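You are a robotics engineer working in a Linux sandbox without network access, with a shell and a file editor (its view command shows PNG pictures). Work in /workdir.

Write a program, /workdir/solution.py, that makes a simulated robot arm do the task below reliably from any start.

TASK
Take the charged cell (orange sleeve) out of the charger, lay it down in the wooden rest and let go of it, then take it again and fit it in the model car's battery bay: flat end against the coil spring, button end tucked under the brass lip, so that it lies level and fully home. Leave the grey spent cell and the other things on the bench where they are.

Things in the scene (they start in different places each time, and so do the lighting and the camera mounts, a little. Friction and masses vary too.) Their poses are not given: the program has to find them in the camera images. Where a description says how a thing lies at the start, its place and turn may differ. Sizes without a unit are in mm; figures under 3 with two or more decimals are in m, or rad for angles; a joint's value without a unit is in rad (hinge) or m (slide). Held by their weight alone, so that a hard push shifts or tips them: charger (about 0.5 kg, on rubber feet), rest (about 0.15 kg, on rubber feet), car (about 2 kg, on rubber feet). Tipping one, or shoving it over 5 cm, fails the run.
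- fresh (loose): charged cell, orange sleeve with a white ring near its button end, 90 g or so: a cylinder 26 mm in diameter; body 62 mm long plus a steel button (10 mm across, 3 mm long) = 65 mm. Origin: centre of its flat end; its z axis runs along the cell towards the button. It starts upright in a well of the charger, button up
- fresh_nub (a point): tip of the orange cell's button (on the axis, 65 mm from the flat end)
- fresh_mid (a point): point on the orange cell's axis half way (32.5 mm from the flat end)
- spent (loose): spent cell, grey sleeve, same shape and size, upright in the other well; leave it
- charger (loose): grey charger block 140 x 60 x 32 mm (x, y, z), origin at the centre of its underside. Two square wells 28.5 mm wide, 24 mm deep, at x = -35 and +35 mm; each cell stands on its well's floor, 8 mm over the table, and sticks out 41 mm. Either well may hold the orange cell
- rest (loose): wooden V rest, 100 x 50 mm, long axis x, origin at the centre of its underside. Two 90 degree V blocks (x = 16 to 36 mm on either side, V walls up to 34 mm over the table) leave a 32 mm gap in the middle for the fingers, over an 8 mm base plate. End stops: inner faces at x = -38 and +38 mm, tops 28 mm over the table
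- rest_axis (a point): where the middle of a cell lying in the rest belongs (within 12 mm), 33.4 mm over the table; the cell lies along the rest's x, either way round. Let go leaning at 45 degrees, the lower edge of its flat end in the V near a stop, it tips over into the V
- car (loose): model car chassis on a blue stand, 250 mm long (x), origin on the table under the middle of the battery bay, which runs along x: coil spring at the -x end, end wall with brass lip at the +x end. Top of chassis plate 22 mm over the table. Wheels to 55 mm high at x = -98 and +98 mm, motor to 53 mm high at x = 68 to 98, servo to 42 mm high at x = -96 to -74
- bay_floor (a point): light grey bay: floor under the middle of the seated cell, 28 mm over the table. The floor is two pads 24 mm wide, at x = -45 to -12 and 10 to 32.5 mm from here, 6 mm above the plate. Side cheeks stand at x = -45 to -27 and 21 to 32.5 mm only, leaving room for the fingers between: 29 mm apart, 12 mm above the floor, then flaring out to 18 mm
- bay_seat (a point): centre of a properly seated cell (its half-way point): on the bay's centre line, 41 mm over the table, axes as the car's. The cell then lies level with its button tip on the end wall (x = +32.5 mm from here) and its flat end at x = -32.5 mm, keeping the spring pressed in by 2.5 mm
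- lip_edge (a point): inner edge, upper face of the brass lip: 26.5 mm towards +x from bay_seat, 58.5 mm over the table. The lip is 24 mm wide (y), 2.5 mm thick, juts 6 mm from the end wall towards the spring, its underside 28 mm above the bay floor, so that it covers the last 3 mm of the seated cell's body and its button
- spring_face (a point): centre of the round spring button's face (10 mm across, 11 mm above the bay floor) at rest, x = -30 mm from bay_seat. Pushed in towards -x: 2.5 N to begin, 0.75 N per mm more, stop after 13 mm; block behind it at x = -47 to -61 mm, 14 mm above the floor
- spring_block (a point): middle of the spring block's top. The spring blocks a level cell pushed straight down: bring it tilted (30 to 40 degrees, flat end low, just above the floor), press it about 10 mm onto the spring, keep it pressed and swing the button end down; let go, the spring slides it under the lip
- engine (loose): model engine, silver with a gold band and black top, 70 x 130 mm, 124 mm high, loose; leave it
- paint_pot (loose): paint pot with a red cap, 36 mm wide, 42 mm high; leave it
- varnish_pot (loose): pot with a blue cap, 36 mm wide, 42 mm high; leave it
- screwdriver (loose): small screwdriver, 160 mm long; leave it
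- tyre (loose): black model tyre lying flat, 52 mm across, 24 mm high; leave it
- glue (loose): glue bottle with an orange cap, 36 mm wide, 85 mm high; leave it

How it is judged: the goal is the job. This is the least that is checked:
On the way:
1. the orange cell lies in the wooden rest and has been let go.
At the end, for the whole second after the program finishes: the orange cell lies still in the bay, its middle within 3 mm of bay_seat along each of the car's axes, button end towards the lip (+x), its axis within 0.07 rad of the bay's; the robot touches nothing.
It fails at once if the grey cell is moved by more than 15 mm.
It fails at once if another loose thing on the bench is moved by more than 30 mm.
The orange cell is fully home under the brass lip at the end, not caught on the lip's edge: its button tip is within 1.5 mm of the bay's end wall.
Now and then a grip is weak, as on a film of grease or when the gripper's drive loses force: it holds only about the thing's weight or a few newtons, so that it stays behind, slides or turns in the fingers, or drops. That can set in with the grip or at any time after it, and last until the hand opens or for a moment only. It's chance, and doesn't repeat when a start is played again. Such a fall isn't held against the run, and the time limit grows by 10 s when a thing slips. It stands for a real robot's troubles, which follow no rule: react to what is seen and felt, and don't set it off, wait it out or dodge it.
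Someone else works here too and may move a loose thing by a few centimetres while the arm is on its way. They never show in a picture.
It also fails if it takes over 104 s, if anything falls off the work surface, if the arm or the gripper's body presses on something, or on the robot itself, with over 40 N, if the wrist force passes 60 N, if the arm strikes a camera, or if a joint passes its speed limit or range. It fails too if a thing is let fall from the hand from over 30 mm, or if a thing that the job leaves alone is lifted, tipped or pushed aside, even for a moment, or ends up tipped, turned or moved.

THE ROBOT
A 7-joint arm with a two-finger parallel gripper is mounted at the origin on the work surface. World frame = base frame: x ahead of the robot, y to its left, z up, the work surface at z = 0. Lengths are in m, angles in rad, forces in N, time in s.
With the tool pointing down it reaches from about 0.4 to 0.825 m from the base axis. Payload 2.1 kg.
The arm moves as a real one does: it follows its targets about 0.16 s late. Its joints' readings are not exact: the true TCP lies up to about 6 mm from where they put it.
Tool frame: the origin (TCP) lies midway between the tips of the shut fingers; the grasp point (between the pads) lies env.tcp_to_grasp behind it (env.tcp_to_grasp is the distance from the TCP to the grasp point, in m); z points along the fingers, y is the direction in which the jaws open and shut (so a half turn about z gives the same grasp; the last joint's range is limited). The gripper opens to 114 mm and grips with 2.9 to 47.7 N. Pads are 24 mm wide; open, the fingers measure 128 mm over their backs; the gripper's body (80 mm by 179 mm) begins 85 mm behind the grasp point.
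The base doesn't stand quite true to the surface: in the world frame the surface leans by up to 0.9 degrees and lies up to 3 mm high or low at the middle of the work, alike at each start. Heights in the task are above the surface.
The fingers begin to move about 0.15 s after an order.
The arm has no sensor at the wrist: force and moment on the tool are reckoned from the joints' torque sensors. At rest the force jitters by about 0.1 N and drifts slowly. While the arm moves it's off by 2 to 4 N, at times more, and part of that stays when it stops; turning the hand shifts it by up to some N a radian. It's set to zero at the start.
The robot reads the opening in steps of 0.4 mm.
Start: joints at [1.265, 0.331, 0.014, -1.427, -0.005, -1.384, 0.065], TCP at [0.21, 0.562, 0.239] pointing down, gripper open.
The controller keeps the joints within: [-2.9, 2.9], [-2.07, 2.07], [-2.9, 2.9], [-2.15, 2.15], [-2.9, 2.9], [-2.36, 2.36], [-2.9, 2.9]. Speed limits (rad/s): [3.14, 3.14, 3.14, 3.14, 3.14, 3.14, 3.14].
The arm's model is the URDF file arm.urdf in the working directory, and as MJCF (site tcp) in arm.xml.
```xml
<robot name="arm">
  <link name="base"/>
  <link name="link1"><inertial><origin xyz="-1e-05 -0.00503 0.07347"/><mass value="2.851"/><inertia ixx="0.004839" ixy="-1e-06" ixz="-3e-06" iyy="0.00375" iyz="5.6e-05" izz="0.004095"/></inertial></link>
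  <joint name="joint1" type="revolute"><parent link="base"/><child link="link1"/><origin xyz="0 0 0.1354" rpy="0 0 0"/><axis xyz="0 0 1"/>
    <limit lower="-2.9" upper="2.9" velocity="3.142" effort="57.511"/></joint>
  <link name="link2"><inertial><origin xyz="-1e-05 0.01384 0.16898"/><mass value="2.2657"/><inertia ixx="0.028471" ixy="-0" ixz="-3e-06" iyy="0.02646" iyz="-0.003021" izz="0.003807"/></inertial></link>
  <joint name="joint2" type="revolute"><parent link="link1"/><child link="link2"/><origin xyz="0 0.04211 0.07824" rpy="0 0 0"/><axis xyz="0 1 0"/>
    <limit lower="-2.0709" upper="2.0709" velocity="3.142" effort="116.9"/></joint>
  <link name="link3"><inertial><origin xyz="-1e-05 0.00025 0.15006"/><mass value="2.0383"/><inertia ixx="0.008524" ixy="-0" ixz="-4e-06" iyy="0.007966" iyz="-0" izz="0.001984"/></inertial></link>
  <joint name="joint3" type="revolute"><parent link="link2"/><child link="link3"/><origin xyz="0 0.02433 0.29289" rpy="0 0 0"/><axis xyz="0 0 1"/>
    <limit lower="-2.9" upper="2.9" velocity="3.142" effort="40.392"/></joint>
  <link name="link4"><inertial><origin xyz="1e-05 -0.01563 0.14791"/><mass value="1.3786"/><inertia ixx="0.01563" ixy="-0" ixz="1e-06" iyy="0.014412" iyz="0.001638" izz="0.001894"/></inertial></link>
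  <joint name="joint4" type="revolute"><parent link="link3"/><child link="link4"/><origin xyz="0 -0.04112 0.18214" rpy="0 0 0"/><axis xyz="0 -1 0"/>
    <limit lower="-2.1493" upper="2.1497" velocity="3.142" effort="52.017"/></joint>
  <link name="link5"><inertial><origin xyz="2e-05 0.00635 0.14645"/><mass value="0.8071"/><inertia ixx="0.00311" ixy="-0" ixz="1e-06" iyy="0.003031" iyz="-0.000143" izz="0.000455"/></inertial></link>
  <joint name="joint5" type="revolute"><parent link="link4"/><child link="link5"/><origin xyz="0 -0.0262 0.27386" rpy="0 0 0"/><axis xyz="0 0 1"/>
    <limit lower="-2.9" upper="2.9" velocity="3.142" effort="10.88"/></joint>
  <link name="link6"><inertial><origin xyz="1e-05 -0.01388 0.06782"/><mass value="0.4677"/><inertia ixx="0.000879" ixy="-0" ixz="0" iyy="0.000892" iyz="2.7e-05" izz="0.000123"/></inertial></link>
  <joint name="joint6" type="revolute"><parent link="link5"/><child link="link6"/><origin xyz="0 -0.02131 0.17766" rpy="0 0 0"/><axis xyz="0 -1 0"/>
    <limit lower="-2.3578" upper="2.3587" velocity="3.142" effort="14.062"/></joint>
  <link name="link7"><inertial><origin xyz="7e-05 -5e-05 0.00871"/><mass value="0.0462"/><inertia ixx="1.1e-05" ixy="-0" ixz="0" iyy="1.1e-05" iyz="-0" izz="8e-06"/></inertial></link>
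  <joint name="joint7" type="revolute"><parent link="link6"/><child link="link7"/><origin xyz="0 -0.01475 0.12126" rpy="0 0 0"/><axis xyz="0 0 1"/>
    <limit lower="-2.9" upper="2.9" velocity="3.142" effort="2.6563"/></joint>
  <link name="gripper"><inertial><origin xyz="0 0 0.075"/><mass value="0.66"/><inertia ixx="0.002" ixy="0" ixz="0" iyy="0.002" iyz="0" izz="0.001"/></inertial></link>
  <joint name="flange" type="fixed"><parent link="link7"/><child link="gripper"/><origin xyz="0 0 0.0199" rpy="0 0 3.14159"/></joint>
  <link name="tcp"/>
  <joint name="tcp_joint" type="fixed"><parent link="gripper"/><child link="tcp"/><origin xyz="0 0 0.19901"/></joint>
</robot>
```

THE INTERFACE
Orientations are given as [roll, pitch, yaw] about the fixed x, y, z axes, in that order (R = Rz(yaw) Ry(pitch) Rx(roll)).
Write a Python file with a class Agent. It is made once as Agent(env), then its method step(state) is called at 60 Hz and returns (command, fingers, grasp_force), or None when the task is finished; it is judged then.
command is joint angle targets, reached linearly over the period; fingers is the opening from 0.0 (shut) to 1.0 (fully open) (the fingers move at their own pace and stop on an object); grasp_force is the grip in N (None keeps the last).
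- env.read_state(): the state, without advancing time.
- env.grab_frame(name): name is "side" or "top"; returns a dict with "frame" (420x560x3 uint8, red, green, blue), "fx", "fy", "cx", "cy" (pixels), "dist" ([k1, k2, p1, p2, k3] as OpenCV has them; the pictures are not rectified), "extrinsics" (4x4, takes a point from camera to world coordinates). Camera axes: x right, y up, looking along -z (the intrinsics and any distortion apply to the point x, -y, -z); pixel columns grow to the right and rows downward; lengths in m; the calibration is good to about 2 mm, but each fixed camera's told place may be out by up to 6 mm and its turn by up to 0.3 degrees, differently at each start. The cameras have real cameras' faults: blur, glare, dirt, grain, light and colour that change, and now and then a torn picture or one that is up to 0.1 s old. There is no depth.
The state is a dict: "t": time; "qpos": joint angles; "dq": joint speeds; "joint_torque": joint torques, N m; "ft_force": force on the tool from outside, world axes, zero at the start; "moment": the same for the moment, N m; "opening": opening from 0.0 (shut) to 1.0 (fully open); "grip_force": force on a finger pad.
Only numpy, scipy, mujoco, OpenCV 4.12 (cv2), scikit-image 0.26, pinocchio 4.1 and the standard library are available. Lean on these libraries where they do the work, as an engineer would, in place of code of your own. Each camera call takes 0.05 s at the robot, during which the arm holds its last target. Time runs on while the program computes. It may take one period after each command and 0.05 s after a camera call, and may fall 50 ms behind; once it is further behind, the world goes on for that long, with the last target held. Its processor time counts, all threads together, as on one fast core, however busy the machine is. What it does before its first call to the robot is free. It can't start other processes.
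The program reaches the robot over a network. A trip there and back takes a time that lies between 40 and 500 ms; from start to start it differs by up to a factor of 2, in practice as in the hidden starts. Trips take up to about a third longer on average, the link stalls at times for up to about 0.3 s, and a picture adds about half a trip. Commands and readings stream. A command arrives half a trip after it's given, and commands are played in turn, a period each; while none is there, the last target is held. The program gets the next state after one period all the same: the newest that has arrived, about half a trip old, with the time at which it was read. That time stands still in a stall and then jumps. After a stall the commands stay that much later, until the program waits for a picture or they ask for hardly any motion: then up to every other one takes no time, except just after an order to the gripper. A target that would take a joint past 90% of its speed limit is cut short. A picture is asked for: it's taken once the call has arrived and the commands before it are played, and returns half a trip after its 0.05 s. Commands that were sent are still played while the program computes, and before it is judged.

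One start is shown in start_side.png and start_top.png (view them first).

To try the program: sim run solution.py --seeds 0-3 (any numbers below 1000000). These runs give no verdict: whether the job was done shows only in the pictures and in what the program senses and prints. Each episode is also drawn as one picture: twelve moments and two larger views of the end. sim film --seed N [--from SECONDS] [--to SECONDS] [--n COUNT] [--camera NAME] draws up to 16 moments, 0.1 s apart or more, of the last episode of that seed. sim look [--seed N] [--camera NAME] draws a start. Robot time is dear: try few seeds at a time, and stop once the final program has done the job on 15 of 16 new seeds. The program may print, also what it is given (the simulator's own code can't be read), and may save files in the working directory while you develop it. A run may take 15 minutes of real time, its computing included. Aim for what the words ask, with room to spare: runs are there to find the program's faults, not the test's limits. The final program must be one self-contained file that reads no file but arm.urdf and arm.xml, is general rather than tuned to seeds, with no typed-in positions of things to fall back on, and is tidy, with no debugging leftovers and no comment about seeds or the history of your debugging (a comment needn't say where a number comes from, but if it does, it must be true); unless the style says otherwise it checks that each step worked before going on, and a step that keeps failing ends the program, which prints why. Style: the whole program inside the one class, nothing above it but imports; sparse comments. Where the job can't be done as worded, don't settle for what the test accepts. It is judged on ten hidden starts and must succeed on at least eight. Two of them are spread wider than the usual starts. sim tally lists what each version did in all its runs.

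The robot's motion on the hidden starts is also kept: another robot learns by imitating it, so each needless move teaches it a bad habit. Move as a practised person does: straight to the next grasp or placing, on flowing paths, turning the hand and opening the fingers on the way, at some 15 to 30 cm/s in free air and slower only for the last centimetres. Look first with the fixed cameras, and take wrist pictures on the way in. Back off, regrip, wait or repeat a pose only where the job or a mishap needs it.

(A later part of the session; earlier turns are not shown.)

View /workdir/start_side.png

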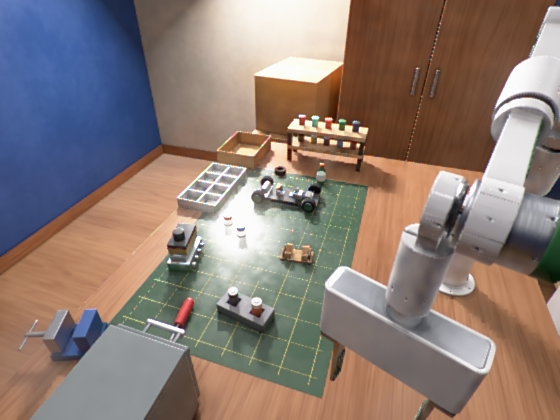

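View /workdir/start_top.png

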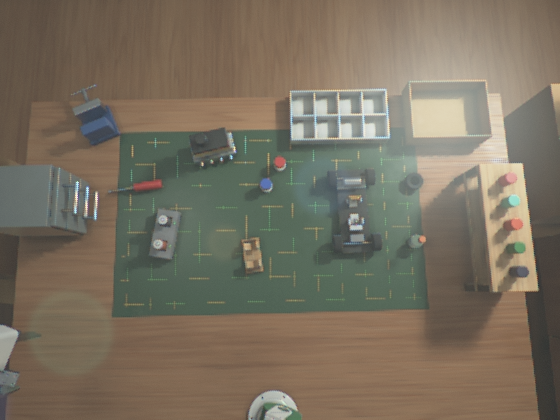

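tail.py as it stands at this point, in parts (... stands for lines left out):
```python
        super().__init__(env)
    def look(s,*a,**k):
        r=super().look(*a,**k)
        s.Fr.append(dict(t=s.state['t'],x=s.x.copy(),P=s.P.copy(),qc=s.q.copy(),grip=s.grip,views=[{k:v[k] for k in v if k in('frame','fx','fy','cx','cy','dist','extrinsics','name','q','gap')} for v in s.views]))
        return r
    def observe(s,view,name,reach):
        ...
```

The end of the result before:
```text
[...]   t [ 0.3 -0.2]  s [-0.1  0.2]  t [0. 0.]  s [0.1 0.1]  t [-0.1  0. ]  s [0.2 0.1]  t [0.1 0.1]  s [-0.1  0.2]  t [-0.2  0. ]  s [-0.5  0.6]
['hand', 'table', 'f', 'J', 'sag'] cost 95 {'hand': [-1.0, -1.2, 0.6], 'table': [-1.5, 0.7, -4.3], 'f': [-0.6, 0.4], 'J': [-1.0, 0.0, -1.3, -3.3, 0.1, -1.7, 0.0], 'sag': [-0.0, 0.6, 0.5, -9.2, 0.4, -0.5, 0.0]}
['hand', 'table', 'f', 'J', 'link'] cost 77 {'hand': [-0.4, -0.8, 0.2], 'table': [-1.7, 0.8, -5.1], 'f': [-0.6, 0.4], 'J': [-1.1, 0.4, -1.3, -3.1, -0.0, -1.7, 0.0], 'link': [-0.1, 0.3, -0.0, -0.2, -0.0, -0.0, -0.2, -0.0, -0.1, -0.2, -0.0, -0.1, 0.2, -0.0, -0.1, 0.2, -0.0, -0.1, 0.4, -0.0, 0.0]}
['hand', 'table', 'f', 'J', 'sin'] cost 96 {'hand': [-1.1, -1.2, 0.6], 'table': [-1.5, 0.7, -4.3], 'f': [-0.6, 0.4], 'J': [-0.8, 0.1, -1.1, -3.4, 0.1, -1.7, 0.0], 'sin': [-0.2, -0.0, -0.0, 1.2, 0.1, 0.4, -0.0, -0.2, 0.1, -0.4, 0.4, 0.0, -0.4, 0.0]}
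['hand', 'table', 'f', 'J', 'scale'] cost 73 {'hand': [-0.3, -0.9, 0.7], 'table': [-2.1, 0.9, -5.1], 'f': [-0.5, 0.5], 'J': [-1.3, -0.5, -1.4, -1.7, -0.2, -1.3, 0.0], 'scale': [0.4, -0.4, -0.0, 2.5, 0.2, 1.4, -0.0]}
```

```bash
cd /workdir; cat > solution.py <<'E'
import itertools

import cv2
import mujoco
import numpy as np
from scipy.spatial.transform import Rotation, Slerp


class Agent:
    """Moves the orange cell from the charger to the rest, and from there into the car's bay.

    Things, and the gripper's own body, are found by aligning drawings of them with the pictures. One Kalman
    filter holds their places together with the errors of the cameras and the joints. The cell's frame has its
    origin at the flat end, x towards the button and y along the jaws.
    """

    CAMERA = {"top": slice(0, 6), "side": slice(6, 12)}
    JOINTS = slice(12, 19)
    TABLE = slice(19, 22)
    THING = {"charger": slice(22, 25), "rest": slice(25, 28), "car": slice(28, 31)}
    MARK = {"charger": (0, 0, 0.065), "rest": (0, 0, 0.015), "car": (0, 0, 0.035),
            "hand": (0, 0, -0.16), "cell": (0.0325, 0, 0)}
    MAT = (75, 105, 80)
    OPPONENT = np.float32([[1 / 3, 1 / 3, 1 / 3], [0.7, -0.7, 0], [0.3, 0.3, -0.6]])
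    FLIP = np.diag([1.0, -1, -1, 1])
    RATE = 60
    SPAN = 0.114
    TILT = np.radians(32)
    SPRING_FORCE = 10.5
    GIVE = 0.0022  # m per N, spring and arm together

    def __init__(self, env):
        cv2.setNumThreads(1)
        self.env = env
        self.model = mujoco.MjModel.from_xml_path("arm.xml")
        self.data = mujoco.MjData(self.model)
        self.shapes = self.build_shapes()
        self.x = np.zeros(31)
        camera = [0.004] * 3 + [0.003] * 3
        self.P = np.diag(np.square(camera * 2 + [0.004] * 7 + [0.002, 0.008, 0.008] + [0.05] * 9))
        self.views, self.reference, self.opening_views = {}, {}, {}
        self.well, self.well_contrast = 0.0, 0.0
        self.spot = None  # the cell while it is not held: (what it lies on, its pose there)
        self.grip = None  # the tool in the cell's frame while it is held
        self.rested = self.regrip = self.done = False
        self.gap, self.force = self.SPAN, 10.0
        self.state = env.read_state()
        self.q = self.state["qpos"].copy()
        self.free_force = self.state["ft_force"]
        self.script = self.job()

    def step(self, state):
        self.state = state
        if next(self.script, True):
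            return None
        return self.q, self.gap / self.SPAN, self.force

    # ---- the job

    def job(self):
        for mishaps in range(7):
            try:
                if mishaps:
                    yield from self.back_off()
                if not self.opening_views:
                    self.survey()
                while not self.done:
                    if self.grip is None:
                        yield from self.take() if self.spot else self.search()
                    elif self.rested and not self.regrip and self.suits_bay(self.grip):
                        yield from self.fit()
                    else:
                        yield from self.lay()
                print("The cell is home in the bay.")
                return
            except RuntimeError as why:
                print(f"{self.state['t']:.1f} s: {why}")
        print("Giving up: too many steps have failed.")

    def survey(self):
        self.look()
        for name in self.THING:
            self.find(name)
        contrast = self.sleeve_contrast()
        if abs(contrast) < 10:
            raise RuntimeError("can't tell the orange cell from the grey one")
        self.well, self.well_contrast = 0.035 * np.sign(contrast), contrast
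        self.spot, self.opening_views = self.in_well(), self.views

    def take(self):
        base = self.spot[0]
        self.gap = 0.056 if base else 0.046
        grasp, _ = self.plan_grasp()
        yield from self.travel(grasp @ self.pose((0, 0, -0.07 if base == "charger" else -0.05)))
        moved = yield from self.check_scene(base, ["side"] if base == "rest" else self.CAMERA)
        if base != "charger":
            self.spot = self.confirm(self.spot)
            if not self.spot:
                raise RuntimeError("the cell isn't where it was left")
        self.rested |= base == "rest"
        grasp, grip = self.plan_grasp()
        if moved:
            yield from self.travel(grasp @ self.pose((0, 0, -0.05)))
        self.spot = None
        yield from self.move((grasp @ self.pose((0, 0, -0.025)), 0.12), (grasp, 0.06 if base else 0.02), limit=12)
        yield from self.close()
        self.grip, self.regrip = grip, False

    def lay(self):
        yield from self.travel(self.raised(self.plan_lay()[0][0], 0.04))
        moved = yield from self.check_scene("rest", self.CAMERA)
        self.check_grip()
        poses, lying = self.plan_lay()
        if moved:
            yield from self.travel(self.raised(poses[0], 0.04))
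        yield from self.move((self.raised(poses[0], 0.01), 0.08), (self.raised(poses[0], -0.001), 0.025), limit=12)
        if len(poses) > 1:
            self.force = 3.0
            yield from self.move(*[(self.raised(T, -0.001), 0.03) for T in poses[1:]], limit=12)
        yield from self.release()
        self.spot = ("rest", lying)

    def fit(self):
        press, slope, height = self.in_bay(self.q)
        if self.cell_in_car(self.q) is None:
            yield from self.travel(self.at_bay(-0.02, self.TILT, 0.05))
            moved = yield from self.check_scene("car", self.CAMERA)
            self.check_grip()
            if not self.suits_bay(self.grip):
                raise RuntimeError("the cell has shifted too far in the fingers")
            if moved:
                yield from self.travel(self.at_bay(-0.02, self.TILT, 0.05))
            slope = self.TILT
            legs = [(self.at_bay(-0.008, slope, 0.013), 0.08), (self.at_bay(0.004, slope, 0.005), 0.025)]
        else:
            legs = []
        press = 0.018
        yield from self.move(*legs, (self.at_bay(press, slope, 0.001), 0.025), limit=22)
        for _ in range(3):
            yield from self.settle()
            push, (depth, _, height) = self.felt()[0], self.in_bay(self.state["qpos"])
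            print("press", self.felt().round(1), np.round([depth * 1000, height * 1000], 1))
            if height > 0.009:
                raise RuntimeError("the cell has caught on the bay's edge")
            if depth - (push - 2.5) / 750 > 0.007:
                self.regrip = True
                raise RuntimeError("the cell slides in the fingers")
            press += np.clip((self.SPRING_FORCE - push) * self.GIVE, -0.008, 0.008)
            if abs(self.SPRING_FORCE - push) < 1.5:
                break
            yield from self.move((self.at_bay(press, slope, 0.001), 0.025), blend=0.25, limit=22)
        swing = [(self.at_bay(press, a, 0.001), 0.03) for a in np.linspace(slope, 0, 6)[1:]]
        try:
            yield from self.move(*swing, (self.at_bay(press, 0, -0.003), 0.015), limit=25)
            for sink in (0.005, 0.007):
                yield from self.settle()
                print("down", self.felt().round(1), (np.array(self.in_bay(self.state["qpos"])) * 1000).round(1))
                if self.felt()[2] > 6:
                    break
                yield from self.move((self.at_bay(press, 0, -sink), 0.015), blend=0.25, limit=25)
        except RuntimeError:
            yield from self.move((self.at_bay(press, self.TILT, 0.004), 0.03))
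            self.regrip = True
            raise
        yield from self.move((self.at_bay(0.004, 0, self.in_bay(self.q)[2] + 0.001), 0.03), blend=0.3)
        yield from self.release()
        print("home", (np.array([self.where("car")[:3, :3].T @ (self.hand_at(self.state["qpos"]) - self.here())[:3, 3]]) * 1000).round(1))
        yield from self.move((self.raised(self.here(), 0.08), 0.15))
        yield from self.wait(0.2)
        self.look(["side"])
        self.done = self.seated()
        if not self.done:
            raise RuntimeError("the cell isn't home in the bay")

    def back_off(self):
        if self.grip is None or not self.holding():
            self.grip, self.gap = None, 0.056
            yield from self.wait(0.3)
        elif self.cell_in_car(self.state["qpos"]) is not None:
            _, slope, _ = self.in_bay(self.q)
            yield from self.move((self.at_bay(-0.004, slope, 0.012), 0.04))
        here = self.here()
        if here[2, 3] < 0.11:
            yield from self.move((self.raised(here, 0.03), 0.05), (self.raised(here, max(0.13 - here[2, 3], 0.04)), 0.15))

    def search(self):
        """Find the cell after a mishap, moving the arm out of the view if need be."""
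        lost_at = self.here()[:3, 3] * [1, 1, 0]
        for centre in (None, lost_at, None):
            if centre is not None:
                yield from self.stand_aside(centre, 0.12)
            yield from self.wait(0.4)
            self.look()
            self.track()
            self.done = self.rested and self.seated()
            if self.sleeve_contrast() / self.well_contrast > 0.5 and self.confirm(self.in_well()):
                self.spot = self.in_well()
            for yaw in (0, np.pi):
                self.spot = self.spot or self.confirm(self.in_rest(yaw))
            self.spot = self.spot or self.scan()
            if self.done or self.spot:
                return
        raise RuntimeError("can't find the cell")

    def check_scene(self, target, cameras):
        """Look from the approach pose: calibrate on the hand, and follow whatever has been moved."""
        yield from self.wait(0.3)
        self.look(cameras)
        self.free_force = self.state["ft_force"]
        self.calibrate()
        before = self.where(target)[:3, 3] if target else None
        if target in self.track():
            yield from self.stand_aside(before, 0.13)
            yield from self.wait(0.3)
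            self.look()
            self.find(target)
            return True
        return bool(target) and np.linalg.norm(self.where(target)[:3, 3] - before) > 0.01

    # ---- grasps and placings

    def in_well(self):
        foot = self.apply(self.where("charger"), (self.well, 0, 0))
        outward = np.arctan2(foot[1], foot[0]) - self.x[self.THING["charger"]][2]
        return "charger", self.pose((self.well, 0, 0.008), outward, -np.pi / 2)

    def in_rest(self, yaw):
        return "rest", self.pose(yaw=yaw) @ self.pose((-0.0325, 0, 0.0334))

    def cell_at(self, spot):
        return self.where(spot[0]) @ spot[1] if spot[0] else spot[1]

    def hold(self, along, pitch, depth, turned=False):
        """A grip `along` the cell, leaning by `pitch` towards the button, the fingertips `depth` past the axis."""
        return self.pose((along, 0, 0), 0, pitch) @ self.FLIP @ self.pose((0, 0, depth), np.pi * turned)

    def grip_terms(self, grip):
        pitch = np.arctan2(-grip[0, 2], -grip[2, 2])
        return self.apply(grip, (0, 0, -0.008))[0], pitch, self.apply(grip, (0, 0, -0.008))[2]

    def plan_grasp(self):
        base, local = self.spot
        cell = self.cell_at(self.spot)
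        slope = np.arcsin(np.clip(cell[2, 0], -1, 1))
        if abs(slope) > 1:
            along = 0.047 if slope > 0 else 0.018
            options = [(along, slope - np.sign(slope) * lean, self.env.tcp_to_grasp) for lean in np.radians([20, 15, 10, 5, 0])]
        else:
            along = abs(local[0, 3]) + 0.001 if base == "rest" else 0.034
            options = [(along, pitch, 0.008) for pitch in np.radians([8, 12, 16, 20, 24, 0])]
        usable = (grip for turned in (False, True) for grip in (self.hold(*option, turned) for option in options)
                  if self.reachable(cell @ grip))
        first = next(usable, None)
        if first is None:
            raise RuntimeError("the cell is out of reach")
        grip = first if abs(slope) > 1 else next(filter(self.suits_bay, itertools.chain([first], usable)), first)
        return cell @ grip, grip

    def plan_lay(self):
        """Tool poses that stand the cell's flat end in the V, as near level as the fingers allow."""
        along, pitch, _ = self.grip_terms(self.grip)
        if abs(along - 0.0325) < 0.005 and abs(pitch) < 0.45:
            slope, foot = 0.0, 0.001 - along
        else:
            slope = np.clip(max(pitch - np.pi / 4, np.arcsin(min(0.019 / max(along, 0.001), 0.75))), 0.4, 1.5)
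            foot = -0.0335
        slopes = [slope] if slope < 0.9 else np.linspace(slope, 0.6, 6)
        rest = self.where("rest")
        outward = 0 if rest[:2, 0] @ rest[:2, 3] > 0 else np.pi
        for yaw in (outward, np.pi - outward):
            poses = []
            for a in slopes:
                cell = self.pose((foot - 0.008 * np.sin(a), 0, 0.015 + 0.013 * np.hypot(1, np.cos(a))), 0, -a)
                pivot = self.pose((along, 0, 0), 0, a - slope) @ self.pose((-along, 0, 0))
                poses.append(rest @ self.pose(yaw=yaw) @ cell @ pivot @ self.grip)
            if self.reachable(poses[0]):
                return poses, self.in_rest(yaw)[1]
        raise RuntimeError("the rest is out of reach")

    def at_bay(self, press, slope, height, grip=None):
        """Tool pose with the flat end `press` past the spring's face and its rim `height` above the floor."""
        cell = self.pose((-0.03 - press, 0, 0.028 + height + 0.013 * np.cos(slope)), 0, -slope)
        return self.where("car") @ cell @ (self.grip if grip is None else grip)

    def in_bay(self, q):
        cell = np.linalg.inv(self.where("car")) @ self.hand_at(q) @ np.linalg.inv(self.grip)
        return -0.03 - cell[0, 3], np.arcsin(np.clip(cell[2, 0], -1, 1)), cell[2, 3] - 0.028 - 0.013 * cell[2, 2]

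    def cell_in_car(self, q):
        cell = np.linalg.inv(self.where("car")) @ self.hand_at(q) @ np.linalg.inv(self.grip)
        inside = np.all(np.abs(cell[:3, 3] - (-0.036, 0, 0.041)) < (0.014, 0.008, 0.008)) and cell[0, 0] > 0.7
        return cell if inside else None

    def suits_bay(self, grip):
        along, pitch, across = self.grip_terms(grip)
        return (0.028 < along < 0.042 and -0.1 < pitch < 0.5 and abs(across) < 0.006
                and self.reachable(self.at_bay(0.02, self.TILT, 0, grip)) and self.reachable(self.at_bay(0, 0, 0, grip)))

    def holding(self):
        return 0.022 < self.state["opening"] * self.SPAN < 0.03

    def felt(self):
        return (self.state["ft_force"] - self.free_force) @ self.where("car")[:3, :3]

    def close(self):
        """Close gently, and tighten only on something as wide as the cell."""
        start, self.gap, self.force = self.gap, 0.0, 6.0
        for _ in range(int(1.5 * self.RATE)):
            yield
            if self.state["grip_force"] > 4 and self.state["opening"] * self.SPAN < start - 0.002:
                break
        if not self.holding():
            raise RuntimeError(f"the fingers closed to {self.state['opening'] * self.SPAN * 1000:.0f} mm, not on the cell")
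        self.force = 40.0
        yield from self.wait(0.1)

    def release(self):
        yield from self.wait(0.1)
        self.grip, self.gap = None, 0.056
        yield from self.wait(0.35)

    # ---- motion

    def ik(self, T, q, rounds):
        q, J = q.copy(), np.zeros((7, 7))
        J[6, 2] = 1
        for _ in range(rounds):
            now = self.hand_at(q)
            mujoco.mj_comPos(self.model, self.data)
            mujoco.mj_jacSite(self.model, self.data, J[:3], J[3:6], 0)
            error = np.r_[T[:3, 3] - now[:3, 3], self.turn_between(now, T), -0.01 * q[2]]
            q += np.clip(np.linalg.solve(J.T @ J + 1e-5 * np.eye(7), J.T @ error), -0.4, 0.4)
            q = np.clip(q, *(self.model.jnt_range.T + [[0.02], [-0.02]]))
        return q

    @staticmethod
    def twist(T):
        """The hand's turn about the vertical, counted from facing away from the base."""
        return np.angle(complex(-T[1, 1], T[0, 1]) / complex(T[0, 3], T[1, 3]))

    def solve(self, T):
        q = self.ik(T, np.array([np.arctan2(T[1, 3], T[0, 3]), 0.4, 0, -1.6, 0, -1.2, -self.twist(T)]), 12)
        within = np.all(np.abs(q) < self.model.jnt_range[:, 1] - 0.05) and q[3] < -0.3
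        return q if within and np.linalg.norm(self.hand_at(q) - T) < 1e-3 else None

    def reachable(self, T):
        return self.solve(T) is not None

    def here(self):
        return self.hand_at(self.q)

    def path(self, legs, blend):
        """Poses, one per period, along (pose, speed) legs, with the corners rounded over `blend` seconds."""
        poses, times = [self.here()], [0.0]
        for T, speed in legs:
            length = np.linalg.norm(T[:3, 3] - poses[-1][:3, 3])
            turn = np.linalg.norm(self.turn_between(poses[-1], T))
            times.append(times[-1] + max(length / speed, turn / min(1.1, 0.2 + 8 * speed), 0.02))
            poses.append(T)
        poses, n = np.array(poses), int(blend * self.RATE)
        t = np.clip(np.arange(2 - n, times[-1] * self.RATE + n) / self.RATE, 0, times[-1])
        track = np.tile(np.eye(4), (len(t), 1, 1))
        track[:, :3, :3] = Slerp(times, Rotation.from_matrix(poses[:, :3, :3]))(t).as_matrix()
        track[:, :3, 3] = np.array([np.interp(t, times, p) for p in poses[:, :3, 3].T]).T
        window = np.hanning(n + 2)[1:-1]
        track = np.lib.stride_tricks.sliding_window_view(track, n, axis=0) @ (window / window.sum())
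        U, _, V = np.linalg.svd(track[:, :3, :3])
        track[:, :3, :3] = U @ V
        return track

    def move(self, *legs, blend=0.4, limit=np.inf):
        for T in self.path(legs, blend):
            if self.grip is not None and not self.holding():
                self.grip = None
                raise RuntimeError("the cell has slipped out of the fingers")
            if np.linalg.norm(self.felt()) > limit:
                stop = self.state["qpos"]
                for self.q in np.linspace(self.q, stop, 12 + int(np.abs(stop - self.q).max() / 0.02)):
                    yield
                raise RuntimeError("something is in the way")
            self.q = self.q + np.clip(self.ik(T, self.q, 2) - self.q, -0.04, 0.04)
            yield

    def travel(self, goal):
        """Rise clear of the things on the bench, cross over and come down to `goal`."""
        here, legs = self.here(), []
        distance = np.linalg.norm((goal - here)[:2, 3])
        turn = self.twist(goal) - self.twist(here)
        if distance < 0.06 and abs(turn) < 0.5 and self.grip is None:
            yield from self.move((goal, 0.12))
            return
        level = 0.125 if self.grip is None or abs(self.grip_terms(self.grip)[1]) > 0.6 else 0.1
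        if here[2, 3] < level - 0.02:
            legs = [(self.raised(here, 0.025), 0.08), (self.raised(here, level - here[2, 3]), 0.2)]
            here = legs[-1][0]
        over = self.raised(goal, max(level - goal[2, 3], min(0.15 * distance, 0.03)))
        if abs(turn) > 2:
            middle = (here[:3, 3] + over[:3, 3]) / 2
            yaw = np.arctan2(middle[1], middle[0]) + self.twist(here) + turn / 2
            legs.append((self.pose(middle, yaw) @ self.FLIP, 0.25))
        yield from self.move(*legs, (over, 0.27), (goal, 0.15), blend=0.5, limit=25)

    def stand_aside(self, centre, radius):
        """Go to the nearest pose from which the arm leaves most of a patch of the bench in the top view."""
        here, view, options = self.here(), self.opening_views["top"], []
        patch = centre + radius * np.array([(x, y, 0) for x in np.linspace(-1, 1, 7) for y in np.linspace(-1, 1, 7)])
        cols, rows = np.clip(self.project(view, patch), 0, (559, 419)).astype(int).T
        for x, y in itertools.product((0.38, 0.5), np.linspace(-0.35, 0.35, 11)):
            T = self.pose((x, y, 0.17), np.arctan2(y, x) + self.twist(here)) @ self.FLIP
            q = self.solve(T)
            if q is not None:
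                covered = self.masks(dict(view, q=q, gap=self.gap))[1][rows, cols].mean()
                options.append((3 * covered + np.linalg.norm((T - here)[:3, 3]), T))
        if options:
            yield from self.travel(min(options, key=lambda option: option[0])[1])

    def wait(self, seconds):
        for _ in range(int(seconds * self.RATE)):
            yield

    def settle(self):
        """Wait until the readings have caught up with the last target."""
        yield from self.wait(0.35)
        for _ in range(self.RATE):
            if np.abs(self.state["dq"]).max() < 0.006:
                return
            yield

    # ---- geometry

    @staticmethod
    def pose(p=(0, 0, 0), yaw=0.0, pitch=0.0, roll=0.0):
        (cy, cp, cr), (sy, sp, sr) = np.cos([yaw, pitch, roll]), np.sin([yaw, pitch, roll])
        return np.array([[cy * cp, cy * sp * sr - sy * cr, cy * sp * cr + sy * sr, p[0]],
                         [sy * cp, sy * sp * sr + cy * cr, sy * sp * cr - cy * sr, p[1]],
                         [-sp, cp * sr, cp * cr, p[2]], [0, 0, 0, 1]])

    @staticmethod
    def apply(T, p):
        return np.asarray(p) @ T[:3, :3].T + T[:3, 3]

    def raised(self, T, height):
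        return self.pose((0, 0, height)) @ T

    @staticmethod
    def turn_between(A, B):
        return Rotation.from_matrix(B[:3, :3] @ A[:3, :3].T).as_rotvec()

    def hand_at(self, q, x=None):
        self.data.qpos[:] = q + (self.x if x is None else x)[self.JOINTS]
        mujoco.mj_kinematics(self.model, self.data)
        T = np.eye(4)
        T[:3, :3], T[:3, 3] = self.data.site_xmat[0].reshape(3, 3), self.data.site_xpos[0]
        return T

    def on_table(self, place, x=None):
        lift, slope_x, slope_y = (self.x if x is None else x)[self.TABLE]
        height = lift + slope_x * (place[0] - 0.55) + slope_y * place[1]
        return self.pose((place[0], place[1], height), 0, -slope_x, slope_y) @ self.pose(yaw=place[2])

    def where(self, name, x=None):
        return self.on_table((self.x if x is None else x)[self.THING[name]], x)

    def camera(self, view, x=None):
        E = view["extrinsics"].copy()
        if "name" in view:
            error = (self.x if x is None else x)[self.CAMERA[view["name"]]]
            E[:3, :3] = cv2.Rodrigues(error[3:])[0] @ E[:3, :3]
            E[:3, 3] += error[:3]
        return E

    def project(self, view, points, x=None):
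        E = self.camera(view, x)
        c = (points - E[:3, 3]) @ E[:3, :3]
        u, v = c[..., 0] / -c[..., 2], c[..., 1] / c[..., 2]
        k1, k2, p1, p2, k3 = view["dist"]
        r = np.minimum(u * u + v * v, 1.5)
        gain = 1 + r * (k1 + r * (k2 + r * k3))
        return np.stack([view["fx"] * (u * gain + 2 * p1 * u * v + p2 * (r + 2 * u * u)) + view["cx"],
                         view["fy"] * (v * gain + 2 * p2 * u * v + p1 * (r + 2 * v * v)) + view["cy"]], -1)

    # ---- finding the things and the hand

    def look(self, cameras=CAMERA):
        self.views = {}
        for name in cameras:
            view = dict(self.env.grab_frame(name), name=name)
            self.state = self.env.read_state()
            view.update(q=self.state["qpos"], gap=self.state["opening"] * self.SPAN)
            self.views[name] = self.prepare(view)

    def update(self, predict, seen, noise):
        now = predict(self.x)
        H = np.array([predict(self.x + d) - now for d in 1e-5 * np.eye(len(self.x))]).T / 1e-5
        S = H @ self.P @ H.T + noise
        if (seen - now) @ np.linalg.solve(S, seen - now) > 16:
            return False
        K = self.P @ H.T @ np.linalg.inv(S)
        self.x = self.x + K @ (seen - now)
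        self.P = self.P - K @ S @ K.T
        return True

    def observe(self, view, name, reach):
        hand = name == "hand"
        count = 3 if view["name"] == "top" and not hand else 2
        ends = np.array(self.MARK[name]) + [[0, 0, 0], [0.01, 0, 0]]

        def frame(x):
            return self.hand_at(view["q"], x) if hand else self.where(name, x)

        def predict(x):
            a, b = self.project(view, self.apply(frame(x), ends), x)
            return np.array([*a, np.angle(complex(*(b - a)) / heading)])[:count]

        heading = complex(*np.diff(self.project(view, self.apply(frame(self.x), ends)), axis=0)[0])
        found = self.match(view, name, frame(self.x), reach, view["arm" if hand else "robot"], count == 3)
        if found is None or found["score"] < 0.27:
            return False
        noise = np.diag([0.2, 0.2, 0.012] if view["name"] == "top" else [0.3, 0.3, 1]) ** 2
        noise[:2, :2] += found["spread"]
        return self.update(predict, np.array([*found["pixel"], found["turn"]])[:count], noise[:count, :count])

    def calibrate(self):
        self.P[self.JOINTS, self.JOINTS] += 0.0006 ** 2 * np.eye(7)
        for view in self.views.values():
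            self.observe(view, "hand", 8 if np.trace(self.P[self.JOINTS, self.JOINTS]) > 1e-4 else 4)

    def find(self, name):
        top, part = self.views["top"], self.THING[name]
        span, step, sure = {"charger": (90, 15, 1.0), "rest": (90, 15, 1.25), "car": (180, 10, 0.9)}[name]
        near = self.x[part] if name in self.reference else None
        yaws = np.radians(np.arange(-span, span, step)) if near is None else near[2] + np.radians(np.arange(-40, 41, 10))
        best, place = 0, None
        for guess, likeness in self.candidates(top, name, yaws, near):
            score, guess = self.refine(top, name, guess)
            if score + likeness > best:
                best, place = score + likeness, guess
            if best > sure:
                break
        if best < sure * (0.8 if near is None else 0.6):
            raise RuntimeError(f"can't find the {name}")
        self.x[part] = place
        self.P[part, :] = self.P[:, part] = 0
        self.P[part, part] = np.diag([0.05, 0.05, 0.2]) ** 2
        self.observe(top, name, 1)
        self.observe(self.views["side"], name, 5 if name == "charger" else 3)
        self.reference[name] = self.views

    def candidates(self, view, name, yaws, near):
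        """Likely places of a thing, by template matching in a plan view of the bench."""
        step, height = 0.004, self.MARK[name][2]
        xs, ys = np.meshgrid(np.arange(0.26, 0.86, step), np.arange(0.58, -0.58, -step))
        at = self.project(view, np.dstack([xs, ys, np.full_like(xs, height)])).astype(np.float32)
        plan = self.soften(self.band_pass(cv2.remap(view["colour"], at, None, cv2.INTER_LINEAR), 0.9, 5), 30)
        plan[cv2.remap(view["robot"], at, None, cv2.INTER_NEAREST) > 0] = 0
        above = {"extrinsics": self.pose((0, 0, 2 + height)), "fx": 2 / step, "fy": 2 / step, "cx": 0, "cy": 0,
                 "dist": np.zeros(5)}
        half = int(np.linalg.norm(self.shapes[name]["points"][:, :2], axis=1).max() / step) + 5
        plan = cv2.copyMakeBorder(plan, half, half, half, half, cv2.BORDER_CONSTANT)
        cover, colours = self.render(above, name, np.eye(4), np.array([-half, -half]), np.array([2 * half + 1] * 2))
        drawn = self.soften(self.band_pass(cover @ colours, 1.2, 5), 30)
        if name == "car":
            plan, drawn = plan[..., 0].copy(), drawn[..., 0].copy()
        scores = []
        for yaw in yaws:
            template = cv2.warpAffine(drawn, cv2.getRotationMatrix2D((half, half), np.degrees(yaw), 1), drawn.shape[:2])
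            scores.append(cv2.matchTemplate(plan, template, cv2.TM_CCORR_NORMED))
        best, which = np.max(scores, 0), np.argmax(scores, 0)
        best[np.abs(np.hypot(xs, ys) - 0.59) > 0.26] = 0
        if near is not None:
            best[np.hypot(xs - near[0], ys - near[1]) > 0.09] = 0
        for _ in range(10):
            i = np.unravel_index(best.argmax(), best.shape)
            yield np.array([xs[i], ys[i], yaws[which[i]]]), best[i]
            best[np.hypot(xs - xs[i], ys - ys[i]) < 0.03] = 0

    def refine(self, view, name, place):
        for reach in (3, 1):
            found = self.match(view, name, self.on_table(place), reach, view["robot"], True)
            if found is None:
                return 0.0, place
            J = self.pixel_slopes(view, self.apply(self.on_table(place), self.MARK[name]), np.eye(3)[:2])
            place = place + [*np.linalg.solve(J, found["shift"]), -found["turn"]]
        return found["score"], place

    def pixel_slopes(self, view, point, directions):
        return (self.project(view, point + 1e-3 * directions) - self.project(view, point)).T / 1e-3

    def sameness(self, name):
        """How much better a thing's last picture fits in place than shifted, and its share in the top view."""
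        T, total, weight, shown = self.where(name), 0.0, 0.0, 0.0
        for camera, view in self.views.items():
            old, reach = self.reference[name][camera], 16
            corner, size = self.window(view, name, T, 2)
            outline = self.render(view, name, T, corner, size, 1)[0][..., 0] < 0.5
            outline = cv2.dilate(np.uint8(outline), np.ones((3, 3))) > 0
            hidden = view["robot"].copy()
            if self.grip is not None or self.spot and self.spot[0] != "charger":
                cell = self.cell_at(self.spot) if self.grip is None else self.hand_at(view["q"]) @ np.linalg.inv(self.grip)
                self.blot(hidden, view, cell, (0, 0.065), (-0.013, 0.013), (-0.013, 0.013), margin=1)
            free = self.cut(hidden, corner, size, 1) == 0
            if camera == "top":
                shown = free[outline].mean()
            mask = outline & free & (self.cut(old["robot"], corner, size, 1) == 0)
            if mask.sum() < 0.25 * outline.sum():
                continue
            template = self.soften(self.cut(old["edges"], corner, size), 20) * mask[..., None]
            patch = self.soften(self.cut(view["edges"], corner - reach, size + 2 * reach), 20)
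            energy = cv2.matchTemplate(np.square(patch).sum(2), np.float32(mask), cv2.TM_CCORR)
            scores = cv2.matchTemplate(patch, template, cv2.TM_CCORR) / np.sqrt((energy + 1) * np.square(template).sum())
            in_place = scores[reach - 1:reach + 2, reach - 1:reach + 2].max()
            scores[reach - 1:reach + 2, reach - 1:reach + 2] = 0.4
            total, weight = total + mask.sum() * (in_place - scores.max()), weight + mask.sum()
        return total / weight if weight else -1.0, shown

    def track(self):
        """Find again what has been moved. Returns the things that may have moved but are out of sight."""
        unsure = []
        for name in self.THING:
            if name == "charger" and not (self.spot and self.spot[0] == name):
                continue
            same, shown = self.sameness(name)
            if same < 0 and shown > 0.8:
                self.find(name)
            elif same < 0:
                unsure.append(name)
        return unsure

    # ---- finding the cell

    def sleeve_contrast(self):
        """How much more orange the sleeve in the charger's +x well is than the other."""
        contrast = 0.0
        for view, sign in itertools.product(self.views.values(), (-1, 1)):
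            centre = self.apply(self.where("charger"), (0.035 * sign, 0, 0))
            toward = (self.camera(view)[:3, 3] - centre) * [1, 1, 0]
            points = centre + 0.012 * toward / np.linalg.norm(toward) + np.outer(np.linspace(0.036, 0.05, 5), [0, 0, 1])
            at = np.float32(self.project(view, points))[None]
            contrast += sign * cv2.remap(view["colour"], at, None, cv2.INTER_LINEAR)[0, :, 1:].sum(1).mean()
        return contrast

    def sight(self, cell, directions, reach, base=None):
        """Score the cell near a pose in all views, and slide it along `directions` to fit.

        Returns the score, the pose and the pixels of misfit that are left."""
        rows, shifts, scores = [], [], []
        for view in self.views.values():
            hidden = view["fingers"]
            if base == "rest":
                hidden, rest = hidden.copy(), self.where("rest")
                near = np.sign((self.camera(view) - rest)[:3, 3] @ rest[:3, 1])
                for s in (-1, 1) if view["name"] == "side" else ():
                    self.blot(hidden, view, rest, (0.016 * s, 0.036 * s), (0.017 * near, 0.022 * near), (0.02, 0.033))
            found = self.match(view, "cell", cell, reach, hidden)
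            if found:
                rows.append(self.pixel_slopes(view, self.apply(cell, self.MARK["cell"]), directions) * found["score"])
                shifts.append(found["shift"] * found["score"])
                scores.append(found["score"])
        if not scores:
            return 0.0, cell, np.inf
        J, shift = np.vstack(rows), np.concatenate(shifts)
        slide = np.linalg.solve(J.T @ J + 100 * np.eye(len(directions)), J.T @ shift)
        misfit = np.linalg.norm(J @ slide - shift) / (np.linalg.norm(scores) + 1e-6)
        return np.average(scores, weights=np.square(scores) + 1e-6), self.pose(slide @ directions) @ cell, misfit

    def confirm(self, spot):
        """The spot corrected by the pictures, or None if the cell isn't there."""
        base, cell = spot[0], self.cell_at(spot)
        if base == "charger":
            return spot
        if base == "rest":
            score, seen, misfit = self.sight(cell, cell[:3, :1].T, 4, base)
            print("in rest", round(score, 2), round(misfit, 2), ((np.linalg.inv(cell) @ seen)[:3, 3] * 1000).round(1))
            lying = np.linalg.inv(self.where(base)) @ seen
            return (base, lying) if score > 0.3 and misfit < 1.5 and np.linalg.norm(seen - cell) < 0.009 else None
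        score, seen, misfit = self.sight(cell, np.eye(3)[:2], 6)
        print("loose", round(score, 2), round(misfit, 2), ((seen - cell)[:3, 3] * 1000).round(1))
        return (None, seen) if score > 0.3 and misfit < 2 else None

    def seated(self):
        cell = self.where("car") @ self.pose((-0.0325, 0, 0.041))
        score, seen, misfit = self.sight(cell, cell[:3, :1].T, 3)
        print("seated", round(score, 2), round(misfit, 2), ((np.linalg.inv(cell) @ seen)[:3, 3] * 1000).round(1))
        return score > 0.25 and misfit < 1.2 and np.linalg.norm(seen - cell) < 0.003

    def check_grip(self):
        """See whether the cell has slid or turned in the fingers, and if so adopt the grip that is seen."""
        hand = self.hand_at(self.views["side"]["q"])
        cell, plane = hand @ np.linalg.inv(self.grip), hand[:3, ::2].T
        score, seen, _ = self.sight(cell, plane, 2)
        print("held", round(score, 2), ((np.linalg.inv(cell) @ seen)[:3, 3] * 1000).round(1))
        if score > 0.45 and np.linalg.norm(seen - cell) < 0.005:
            return
        along = self.grip_terms(self.grip)[0]
        options = [self.sight(cell @ self.pose((along, 0, 0), 0, a) @ self.pose((-along, 0, 0)), plane, 6)
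                   for a in np.radians(np.arange(-80, 81, 8))]
        best, seen, _ = max((o for o in options if abs((np.linalg.inv(o[1]) @ hand)[2, 3]) < 0.025),
                            key=lambda o: o[0], default=(0, cell, 0))
        print("held best", round(best, 2), np.round(self.grip_terms(np.linalg.inv(seen) @ hand), 3))
        if best > max(score + 0.08, 0.35):
            self.grip = np.linalg.inv(seen) @ hand

    def scan(self):
        """Look everywhere for something orange that wasn't there at first, and fit the cell to it."""
        grid = np.mgrid[0.25:0.86:0.005, -0.55:0.55:0.005, 0.013:0.075:0.014].reshape(3, -1, 5).transpose(1, 2, 0)
        votes = 0
        for name, view in self.views.items():
            change = cv2.GaussianBlur(view["colour"][..., 1] - self.opening_views[name]["colour"][..., 1], (0, 0), 2.5)
            change[(view["fingers"] | self.opening_views[name]["robot"]) > 0] = 0
            votes = votes + cv2.remap(change, np.float32(self.project(view, grid)), None, cv2.INTER_LINEAR)
        turns = [(yaw, pitch) for yaw in np.radians(np.arange(0, 360, 20)) for pitch in (-0.5, 0, 0.5)]
        for _ in range(3):
            middle = grid.reshape(-1, 3)[votes.argmax()]
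            outward = np.arctan2(middle[1], middle[0])
            if votes.max() < 15:
                break
            votes[np.linalg.norm(grid - middle, axis=2) < 0.05] = 0

            def attempt(turn, centre, reach):
                score, seen, misfit = self.sight(self.pose(centre, *turn) @ self.pose((-0.0325, 0, 0)), np.eye(3), reach)
                return score - 0.05 * misfit, turn, self.apply(seen, self.MARK["cell"])

            best = max((attempt(t, middle, 4) for t in turns + [(outward, -np.pi / 2), (outward, np.pi / 2)]), key=lambda a: a[0])
            for size in (0.16, 0.08, 0.04):
                steps = size * np.array([(0, 0), (1, 0), (-1, 0), (0, 1), (0, -1)])
                best = max((attempt(best[1] + d, best[2], 2) for d in steps), key=lambda a: a[0])
            score, (yaw, pitch), centre = best
            print("scan", round(score, 2), np.round([yaw, pitch], 2), centre.round(3))
            floor = self.on_table((*centre[:2], 0))[2, 3]
            if centre[2] < floor + 0.019:
                centre[2], pitch = floor + 0.013, 0.0
            if score > 0.4 and not any(view["robot"][tuple(self.project(view, centre).astype(int)[::-1])] for view in self.views.values()):
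                return None, self.pose(centre, yaw, pitch) @ self.pose((-0.0325, 0, 0))
        return None

    # ---- drawing and matching

    @staticmethod
    def band_pass(image, fine, coarse):
        return cv2.GaussianBlur(image, (0, 0), fine) - cv2.GaussianBlur(image, (0, 0), coarse)

    @staticmethod
    def soften(image, level):
        return image / np.sqrt(1 + np.square(image / level).sum(2, keepdims=True))

    @staticmethod
    def cut(image, corner, size, outside=0):
        shift = np.float32([[1, 0, -corner[0]], [0, 1, -corner[1]]])
        return cv2.warpAffine(image, shift, size, flags=cv2.INTER_NEAREST, borderValue=outside)

    def prepare(self, view):
        view["colour"] = cv2.transform(np.float32(view["frame"]), self.OPPONENT)
        view["edges"] = self.band_pass(view["colour"], 0.8, 2.2)
        view["arm"], view["robot"], view["fingers"] = self.masks(view)
        return view

    def blot(self, mask, view, T, *extents, margin=0):
        corners = self.project(view, self.apply(T, list(itertools.product(*extents))))
        hull = cv2.convexHull(np.int32(np.clip(corners, -2000, 2000).round()))
        cv2.fillConvexPoly(mask, hull, 1)
        if margin:
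            cv2.polylines(mask, [hull], True, 1, 2 * margin)

    def masks(self, view):
        """Pixels hidden by the arm, by the arm and the whole hand, and by all of that but the far finger."""
        arm, hand = np.zeros(view["frame"].shape[:2], np.uint8), self.hand_at(view["q"])
        links = [(3, (0, 0, 0), (0, 0, 0.18), 0.06), (4, (0, 0.11, 0), (0, -0.02, 0), 0.065),
                 (4, (0, -0.026, 0), (0, -0.026, 0.2), 0.028), (5, (0, 0, -0.075), (0, 0, 0.02), 0.04),
                 (5, (0, 0, 0), (0, 0, 0.178), 0.022), (6, (0, 0.05, 0), (0, -0.01, 0), 0.036),
                 (7, (0, 0, -0.11), (0, 0, 0.005), 0.027)]
        for body, a, b, radius in links:
            ends = np.array([a, b]) @ self.data.xmat[body].reshape(3, 3).T + self.data.xpos[body]
            depth = -self.apply(np.linalg.inv(view["extrinsics"]), ends)[:, 2].max()
            a, b = np.clip(self.project(view, ends), -2000, 2000).round().astype(int)
            cv2.line(arm, a, b, 1, int(2 * radius * view["fx"] / max(depth, 0.1)) + 4)
        fingers = arm.copy()
        self.blot(fingers, view, hand, (-0.023, 0.023), (-0.09, 0.09), (-0.2, -0.11), margin=2)
        self.blot(fingers, view, hand, (-0.058, -0.02), (-0.016, 0.016), (-0.135, -0.095), margin=1)
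        near = np.sign((view["extrinsics"] - hand)[:3, 3] @ hand[:3, 1])
        across = near * (view["gap"] / 2 + np.array([0, 0.007]))
        self.blot(fingers, view, hand, (-0.012, 0.012), across, (-0.11, 0))
        robot = fingers.copy()
        for side in (across, -across):
            self.blot(robot, view, hand, (-0.012, 0.012), side, (-0.11, 0), margin=1)
        return arm, robot, fingers

    def window(self, view, name, T, margin):
        pixels = self.project(view, self.apply(T, self.shapes[name]["points"]))
        corner = np.floor(pixels.min(0)).astype(int) - margin
        return corner, np.ceil(pixels.max(0)).astype(int) + margin + 1 - corner

    def render(self, view, name, T, corner, size, fine=3):
        """The share of each pixel that each shade covers, the background first, and their usual colours."""
        shape = self.shapes[name]
        eye, ends = (self.camera(view) - T)[:3, 3] @ T[:3, :3], shape["ends"]
        pixels = self.project(view, self.apply(T, shape["points"])) - corner
        pixels = np.round(((pixels + 0.5) * fine - 0.5) * 16).astype(np.int32)
        facing = np.einsum("ij,ij->i", eye - shape["points"][ends[:-1]], shape["normal"]) > 0
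        order = np.lexsort((-np.linalg.norm(shape["middle"] - eye, axis=1), shape["layer"]))
        labels = np.zeros(size[::-1] * fine, np.uint8)
        for i in order[facing[order]]:
            cv2.fillConvexPoly(labels, pixels[ends[i]:ends[i + 1]], shape["shade"][i], cv2.LINE_8, 4)
        used = np.union1d([0], np.flatnonzero(np.bincount(labels.ravel()) > 2 * fine))
        cover = [cv2.resize(np.float32(labels == k), size, interpolation=cv2.INTER_AREA) for k in used]
        return np.dstack(cover), shape["colours"][used]

    def match(self, view, name, T, reach, hidden, turn=False):
        """Align a shape's drawing with the picture, each shade taking the colour that fits it best."""
        corner, size = self.window(view, name, T, 6)
        cover, colours = self.render(view, name, T, corner, size)
        drawn = self.band_pass(cover, 1.05, 2.3)
        edge = cv2.dilate(np.abs(drawn).sum(2), np.ones((3, 3))) > 0.12
        rows, cols = np.nonzero(edge & (self.cut(hidden, corner, size, 1) == 0))
        if len(rows) < 0.25 * edge.sum():
            return None
        channels, trust = (np.float32([0.3, 1, 0.7]), 0.7) if name == "cell" else (np.float32(1), 0.33)
        A, colours = drawn[rows, cols], colours * channels
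        ridge = 0.05 * np.eye(A.shape[1], dtype=np.float32)

        patch = self.soften(self.cut(view["edges"], corner - reach, size + 2 * reach) * channels, 20)
        down, across = np.mgrid[:2 * reach + 1, :2 * reach + 1].reshape(2, -1)
        seen = patch.reshape(-1, 3).take((rows[:, None] + down) * patch.shape[1] + cols[:, None] + across, 0)
        fit = A.T @ seen.reshape(len(rows), -1)
        energy = np.einsum("ijk,ijk->j", seen, seen) + 1e-3
        any_colours = (fit * np.linalg.solve(A.T @ A + ridge, fit)).sum(0).reshape(-1, 3).sum(1) / energy
        usual_colours = np.einsum("kjc,kc->j", fit.reshape(len(colours), -1, 3), colours)
        scores = (1 - trust) * any_colours + trust * usual_colours / np.sqrt(energy * np.square(A @ colours).sum())
        best = scores.argmax()

        mark, pixels = self.project(view, self.apply(T, self.MARK[name])), np.c_[cols, rows] + corner
        lever = (pixels - mark)[:, ::-1] * [-1, 1]
        slope = [g[rows, cols] for g in np.gradient(drawn, axis=(1, 0))]
        warp, weight = np.array([across[best] - reach, down[best] - reach, 0.0]), np.ones(len(rows))
        for _ in range(6):
            at = np.float32(pixels + warp[:2] + warp[2] * lever)
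            seen = cv2.remap(view["edges"], at[None], None, cv2.INTER_CUBIC)[0] * channels
            solver = np.linalg.solve((A.T * weight) @ A + ridge, A.T * weight)
            shades = solver @ seen
            error = seen - A @ shades
            misfit = np.square(error).sum(1)
            du, dv = slope[0] @ shades, slope[1] @ shades
            J = np.array([du, dv, du * lever[:, :1] + dv * lever[:, 1:]][:2 + turn])
            J -= A @ (solver @ J)
            weighted = (J * weight[:, None]).reshape(len(J), -1)
            H = weighted @ J.reshape(len(J), -1).T + 1e-3 * np.eye(len(J))
            warp[:len(J)] -= np.clip(np.linalg.solve(H, weighted @ error.ravel()), -0.5, 0.5)
            weight = 1 / (1 + misfit / (4 * np.median(misfit) + 1e-3))
        return {"score": float(scores[best]), "pixel": mark + warp[:2], "shift": warp[:2], "turn": warp[2],
                "spread": np.linalg.inv(H)[:2, :2] * np.median(misfit) * 20}

    # ---- shapes: convex prisms, sizes in mm, painted in order of layer

    @staticmethod
    def prism(outline, span, colour, axis=2, layer=1):
        n = len(outline)
        points = np.roll(np.array([[*p, h] for h in span for p in outline]) / 1000, axis + 1, axis=1)
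        middle, faces = points.mean(0), []
        for face in [np.arange(n), np.arange(n, 2 * n)] + [[i, (i + 1) % n, (i + 1) % n + n, i + n] for i in range(n)]:
            corners = points[face]
            normal = np.cross(corners[1] - corners[0], corners[2] - corners[1])
            normal *= np.sign(normal @ (corners[0] - middle)) / np.linalg.norm(normal)
            faces.append((corners, normal, middle, layer, colour))
        return faces

    def box(self, xs, ys, zs, colour, layer=1):
        return self.prism([(xs[0], ys[0]), (xs[1], ys[0]), (xs[1], ys[1]), (xs[0], ys[1])], zs, colour, 2, layer)

    def rod(self, centre, radius, span, colour, axis=2, layer=1):
        a = (np.arange(12) + 0.5) * np.pi / 6
        return self.prism(centre + 1.02 * radius * np.c_[np.cos(a), np.sin(a)], span, colour, axis, layer)

    def slab(self, half_x, half_y, radius, span, colour, layer):
        a = np.radians([0, 45, 90, 90, 135, 180, 180, 225, 270, 270, 315, 360])
        corners = np.repeat([[1, 1], [-1, 1], [-1, -1], [1, -1]], 3, axis=0) * [half_x - radius, half_y - radius]
        return self.prism(corners + radius * np.c_[np.cos(a), np.sin(a)], span, colour, 2, layer)

    def shape(self, faces):
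        """Faces of one colour that look the same way share a shade."""
        corners, normals, middles, layers, colours = zip(*faces)
        keys = [(colour, *np.round(normal * 0.9 + 1e-3).astype(int)) for colour, normal in zip(colours, normals)]
        shades = sorted(set(keys))
        return {"points": np.vstack(corners), "ends": np.cumsum([0, *map(len, corners)]), "normal": np.array(normals),
                "middle": np.array(middles), "layer": np.array(layers), "shade": [shades.index(k) + 1 for k in keys],
                "colours": np.float32([self.MAT] + [k[0] for k in shades]) @ self.OPPONENT.T}

    def build_shapes(self):
        box, rod, prism = self.box, self.rod, self.prism
        white, steel, grey, dark, black = (225, 225, 220), (170,) * 3, (120,) * 3, (72,) * 3, (52,) * 3
        bay, brass, orange = (195,) * 3, (215, 170, 75), (195, 100, 60)
        charger = box((-70, 70), (-30, 30), (2, 32), grey, 0)
        for x, sleeve in ((-35, (108, 75, 60)), (35, (112, 75, 60))):
            charger += box((x - 14, x + 14), (-14, 14), (32, 32.1), dark) + rod((x, 0), 13, (32, 62), sleeve, 2, 2)
            charger += rod((x, 0), 13, (62, 70), white, 2, 3) + rod((x, 0), 5, (70, 73), bay, 2, 4)
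        rest = box((-50, 50), (-25, 25), (2, 8), (205, 165, 115), 0)
        car = box((-125, 125), (-43, 43), (18, 22), dark, 0)
        for s in (-1, 1):
            rest += box((38 * s, 44 * s), (-20, 20), (8, 28), (140, 100, 75))
            car += rod((29, 98 * s), 2, (-46, 46), steel, 1, 2)
            for t in (-1, 1):
                rest += prism([(0, 15), (19 * t, 34), (23 * t, 30), (4 * t, 11)], (16 * s, 36 * s), (200, 160, 110), 0)
                car += rod((29, 98 * s), 26, (46 * t, 68 * t), black, 1, 2)
            for xs in ((-45, -27), (21, 32.5)):
                car += box(xs, (14.5 * s, 17.5 * s), (22, 40), bay, 2)
                car += prism([(14.5 * s, 40), (20.5 * s, 46), (22.5 * s, 44), (16.5 * s, 38)], xs, bay, 0, 2)
        car += box((-45, -12), (-12, 12), (22, 28), bay) + box((10, 32.5), (-12, 12), (22, 28), bay)
        car += box((-61, -47), (-17, 17), (22, 42), bay, 2) + rod((0, 39), 5, (-47, -30), steel, 0, 2)
        car += box((32.5, 37), (-17, 17), (22, 56), brass, 2) + box((26.5, 32.5), (-12, 12), (56, 58.5), brass, 3)
        car += box((-96, -74), (-20, 20), (22, 42), (140,) * 3, 2)
        car += box((64, 90), (-43, 43), (22, 25), (150,) * 3) + rod((38, 83), 15, (-25, 25), steel, 1, 2)
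        hand = self.slab(23, 89.5, 9, (-117, -199), white, 0) + self.slab(18.5, 85, 4.5, (-199, -199.1), grey, 1)
        cell = rod((0, 0), 13, (0, 52), orange, 0) + rod((0, 0), 13, (52, 62), white, 0) + rod((0, 0), 5, (62, 65), steel, 0)
        faces = {"charger": charger, "rest": rest, "car": car, "hand": hand, "cell": cell}
        return {name: self.shape(faces[name]) for name in faces}
E
python - <<'E'
s=open('tail.py').read()
s=s.replace("for v in s.views]","for v in s.views.values()]").replace("grip=s.grip,","grip=s.grip,spot=s.spot,")
s=s.replace("    def match(","    def sameness(s,n):\n        r=super().sameness(n); s.U.append((len(s.Fr)-1,'same',n,np.round(r,2).tolist(),None)); return r\n    def match(")
open('tail.py','w').write(s)
s=open('show.py').read()
s=s.replace("    for k,v in enumerate(F['views']):","    for k,v in enumerate((F['views']*2)[:2]):").replace("print(u[:4],u[4] and (round(float(u[4]['score']),2),u[4]['shift'].round(1)),end='; ')","print(*u[:4],*([round(float(u[4]['score']),2),u[4]['shift'].round(1)] if u[4] else []),end='; ')")
open('show.py','w').write(s)
E
cat > t1.py <<'E'
from show import *
import time,glob
for s in range(16):
    a=Agent(Env()); fr=load(s)
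    def look():
        a.views={}
        for v in fr[:2]: v['q']=np.array([1.2652,.3347,.0173,-1.4273,0,-1.3803,.0664]); v['gap']=.114; a.views[v['name']]=a.prepare(v)
    a.look=look; t=time.process_time(); a.survey(); t=time.process_time()-t
    g=a.plan_grasp()
    print(s,a.x[22:].round(2),round(a.well_contrast),'%.2f'%t,np.degrees(a.grip_terms(g[1])[1]).round())
E
export OMP_NUM_THREADS=1 OPENBLAS_NUM_THREADS=1; python t1.py; python -c "
from show import *
print(a.twist(a.pose((.5,0,0),.3)@a.FLIP), a.solve(a.pose((.5,0,0.1),.3)@a.FLIP))"
```

```text
0 [ 0.57  0.25  0.4   0.44 -0.03 -0.25  0.47 -0.35  0.17] 134 0.72 70.0
1 [ 0.6   0.16 -0.69  0.44  0.15  0.25  0.56 -0.18 -0.33] 114 0.71 69.0
2 [ 0.58  0.35 -0.35  0.49 -0.    0.33  0.56 -0.31 -0.11] 161 0.79 70.0
3 [ 0.38  0.31  0.05  0.48  0.12 -0.14  0.55 -0.19 -0.35] 127 0.81 79.0
4 [ 0.42  0.39 -0.03  0.48  0.22  0.33  0.55 -0.14  0.14] 136 0.75 70.0
5 [ 0.61  0.27  0.11  0.48  0.16 -0.07  0.5  -0.16  0.04] -170 0.71 70.0
6 [ 0.55  0.35  0.36  0.45  0.04 -0.31  0.45 -0.26  0.09] -137 0.79 70.0
7 [ 0.53  0.21 -0.46  0.44 -0.01  0.35  0.54 -0.3  -0.2 ] 114 0.72 69.0
8 [ 0.5   0.36  0.05  0.49 -0.   -0.18  0.6  -0.32  0.29] -113 0.72 70.0
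9 [ 0.45  0.34  0.5   0.42 -0.   -0.13  0.48 -0.36 -0.16] -141 0.54 75.0
10 [ 0.59  0.29 -0.3   0.46  0.19 -0.25  0.52 -0.17 -0.19] 99 0.53 70.0
11 [ 0.52  0.18 -0.91  0.42 -0.05  0.13  0.52 -0.3   0.34] -142 0.71 74.0
12 [ 0.41  0.43  0.34  0.46  0.15 -0.03  0.59 -0.17  0.12] 146 0.71 70.0
13 [ 0.5   0.26 -0.21  0.52  0.02  0.01  0.57 -0.28 -0.18] 119 0.71 70.0
14 [ 0.51  0.17 -0.13  0.43 -0.04 -0.19  0.49 -0.3  -0.02] -109 0.77 80.0
15 [ 0.53  0.27 -0.1   0.51  0.14 -0.08  0.52 -0.13 -0.12] -126 0.55 70.0
0.3 [ 7.39476944e-02  2.40192345e-01 -3.70141092e-07 -1.87764307e+00
  1.03097907e-07 -1.02375724e+00 -2.26050065e-01]
```

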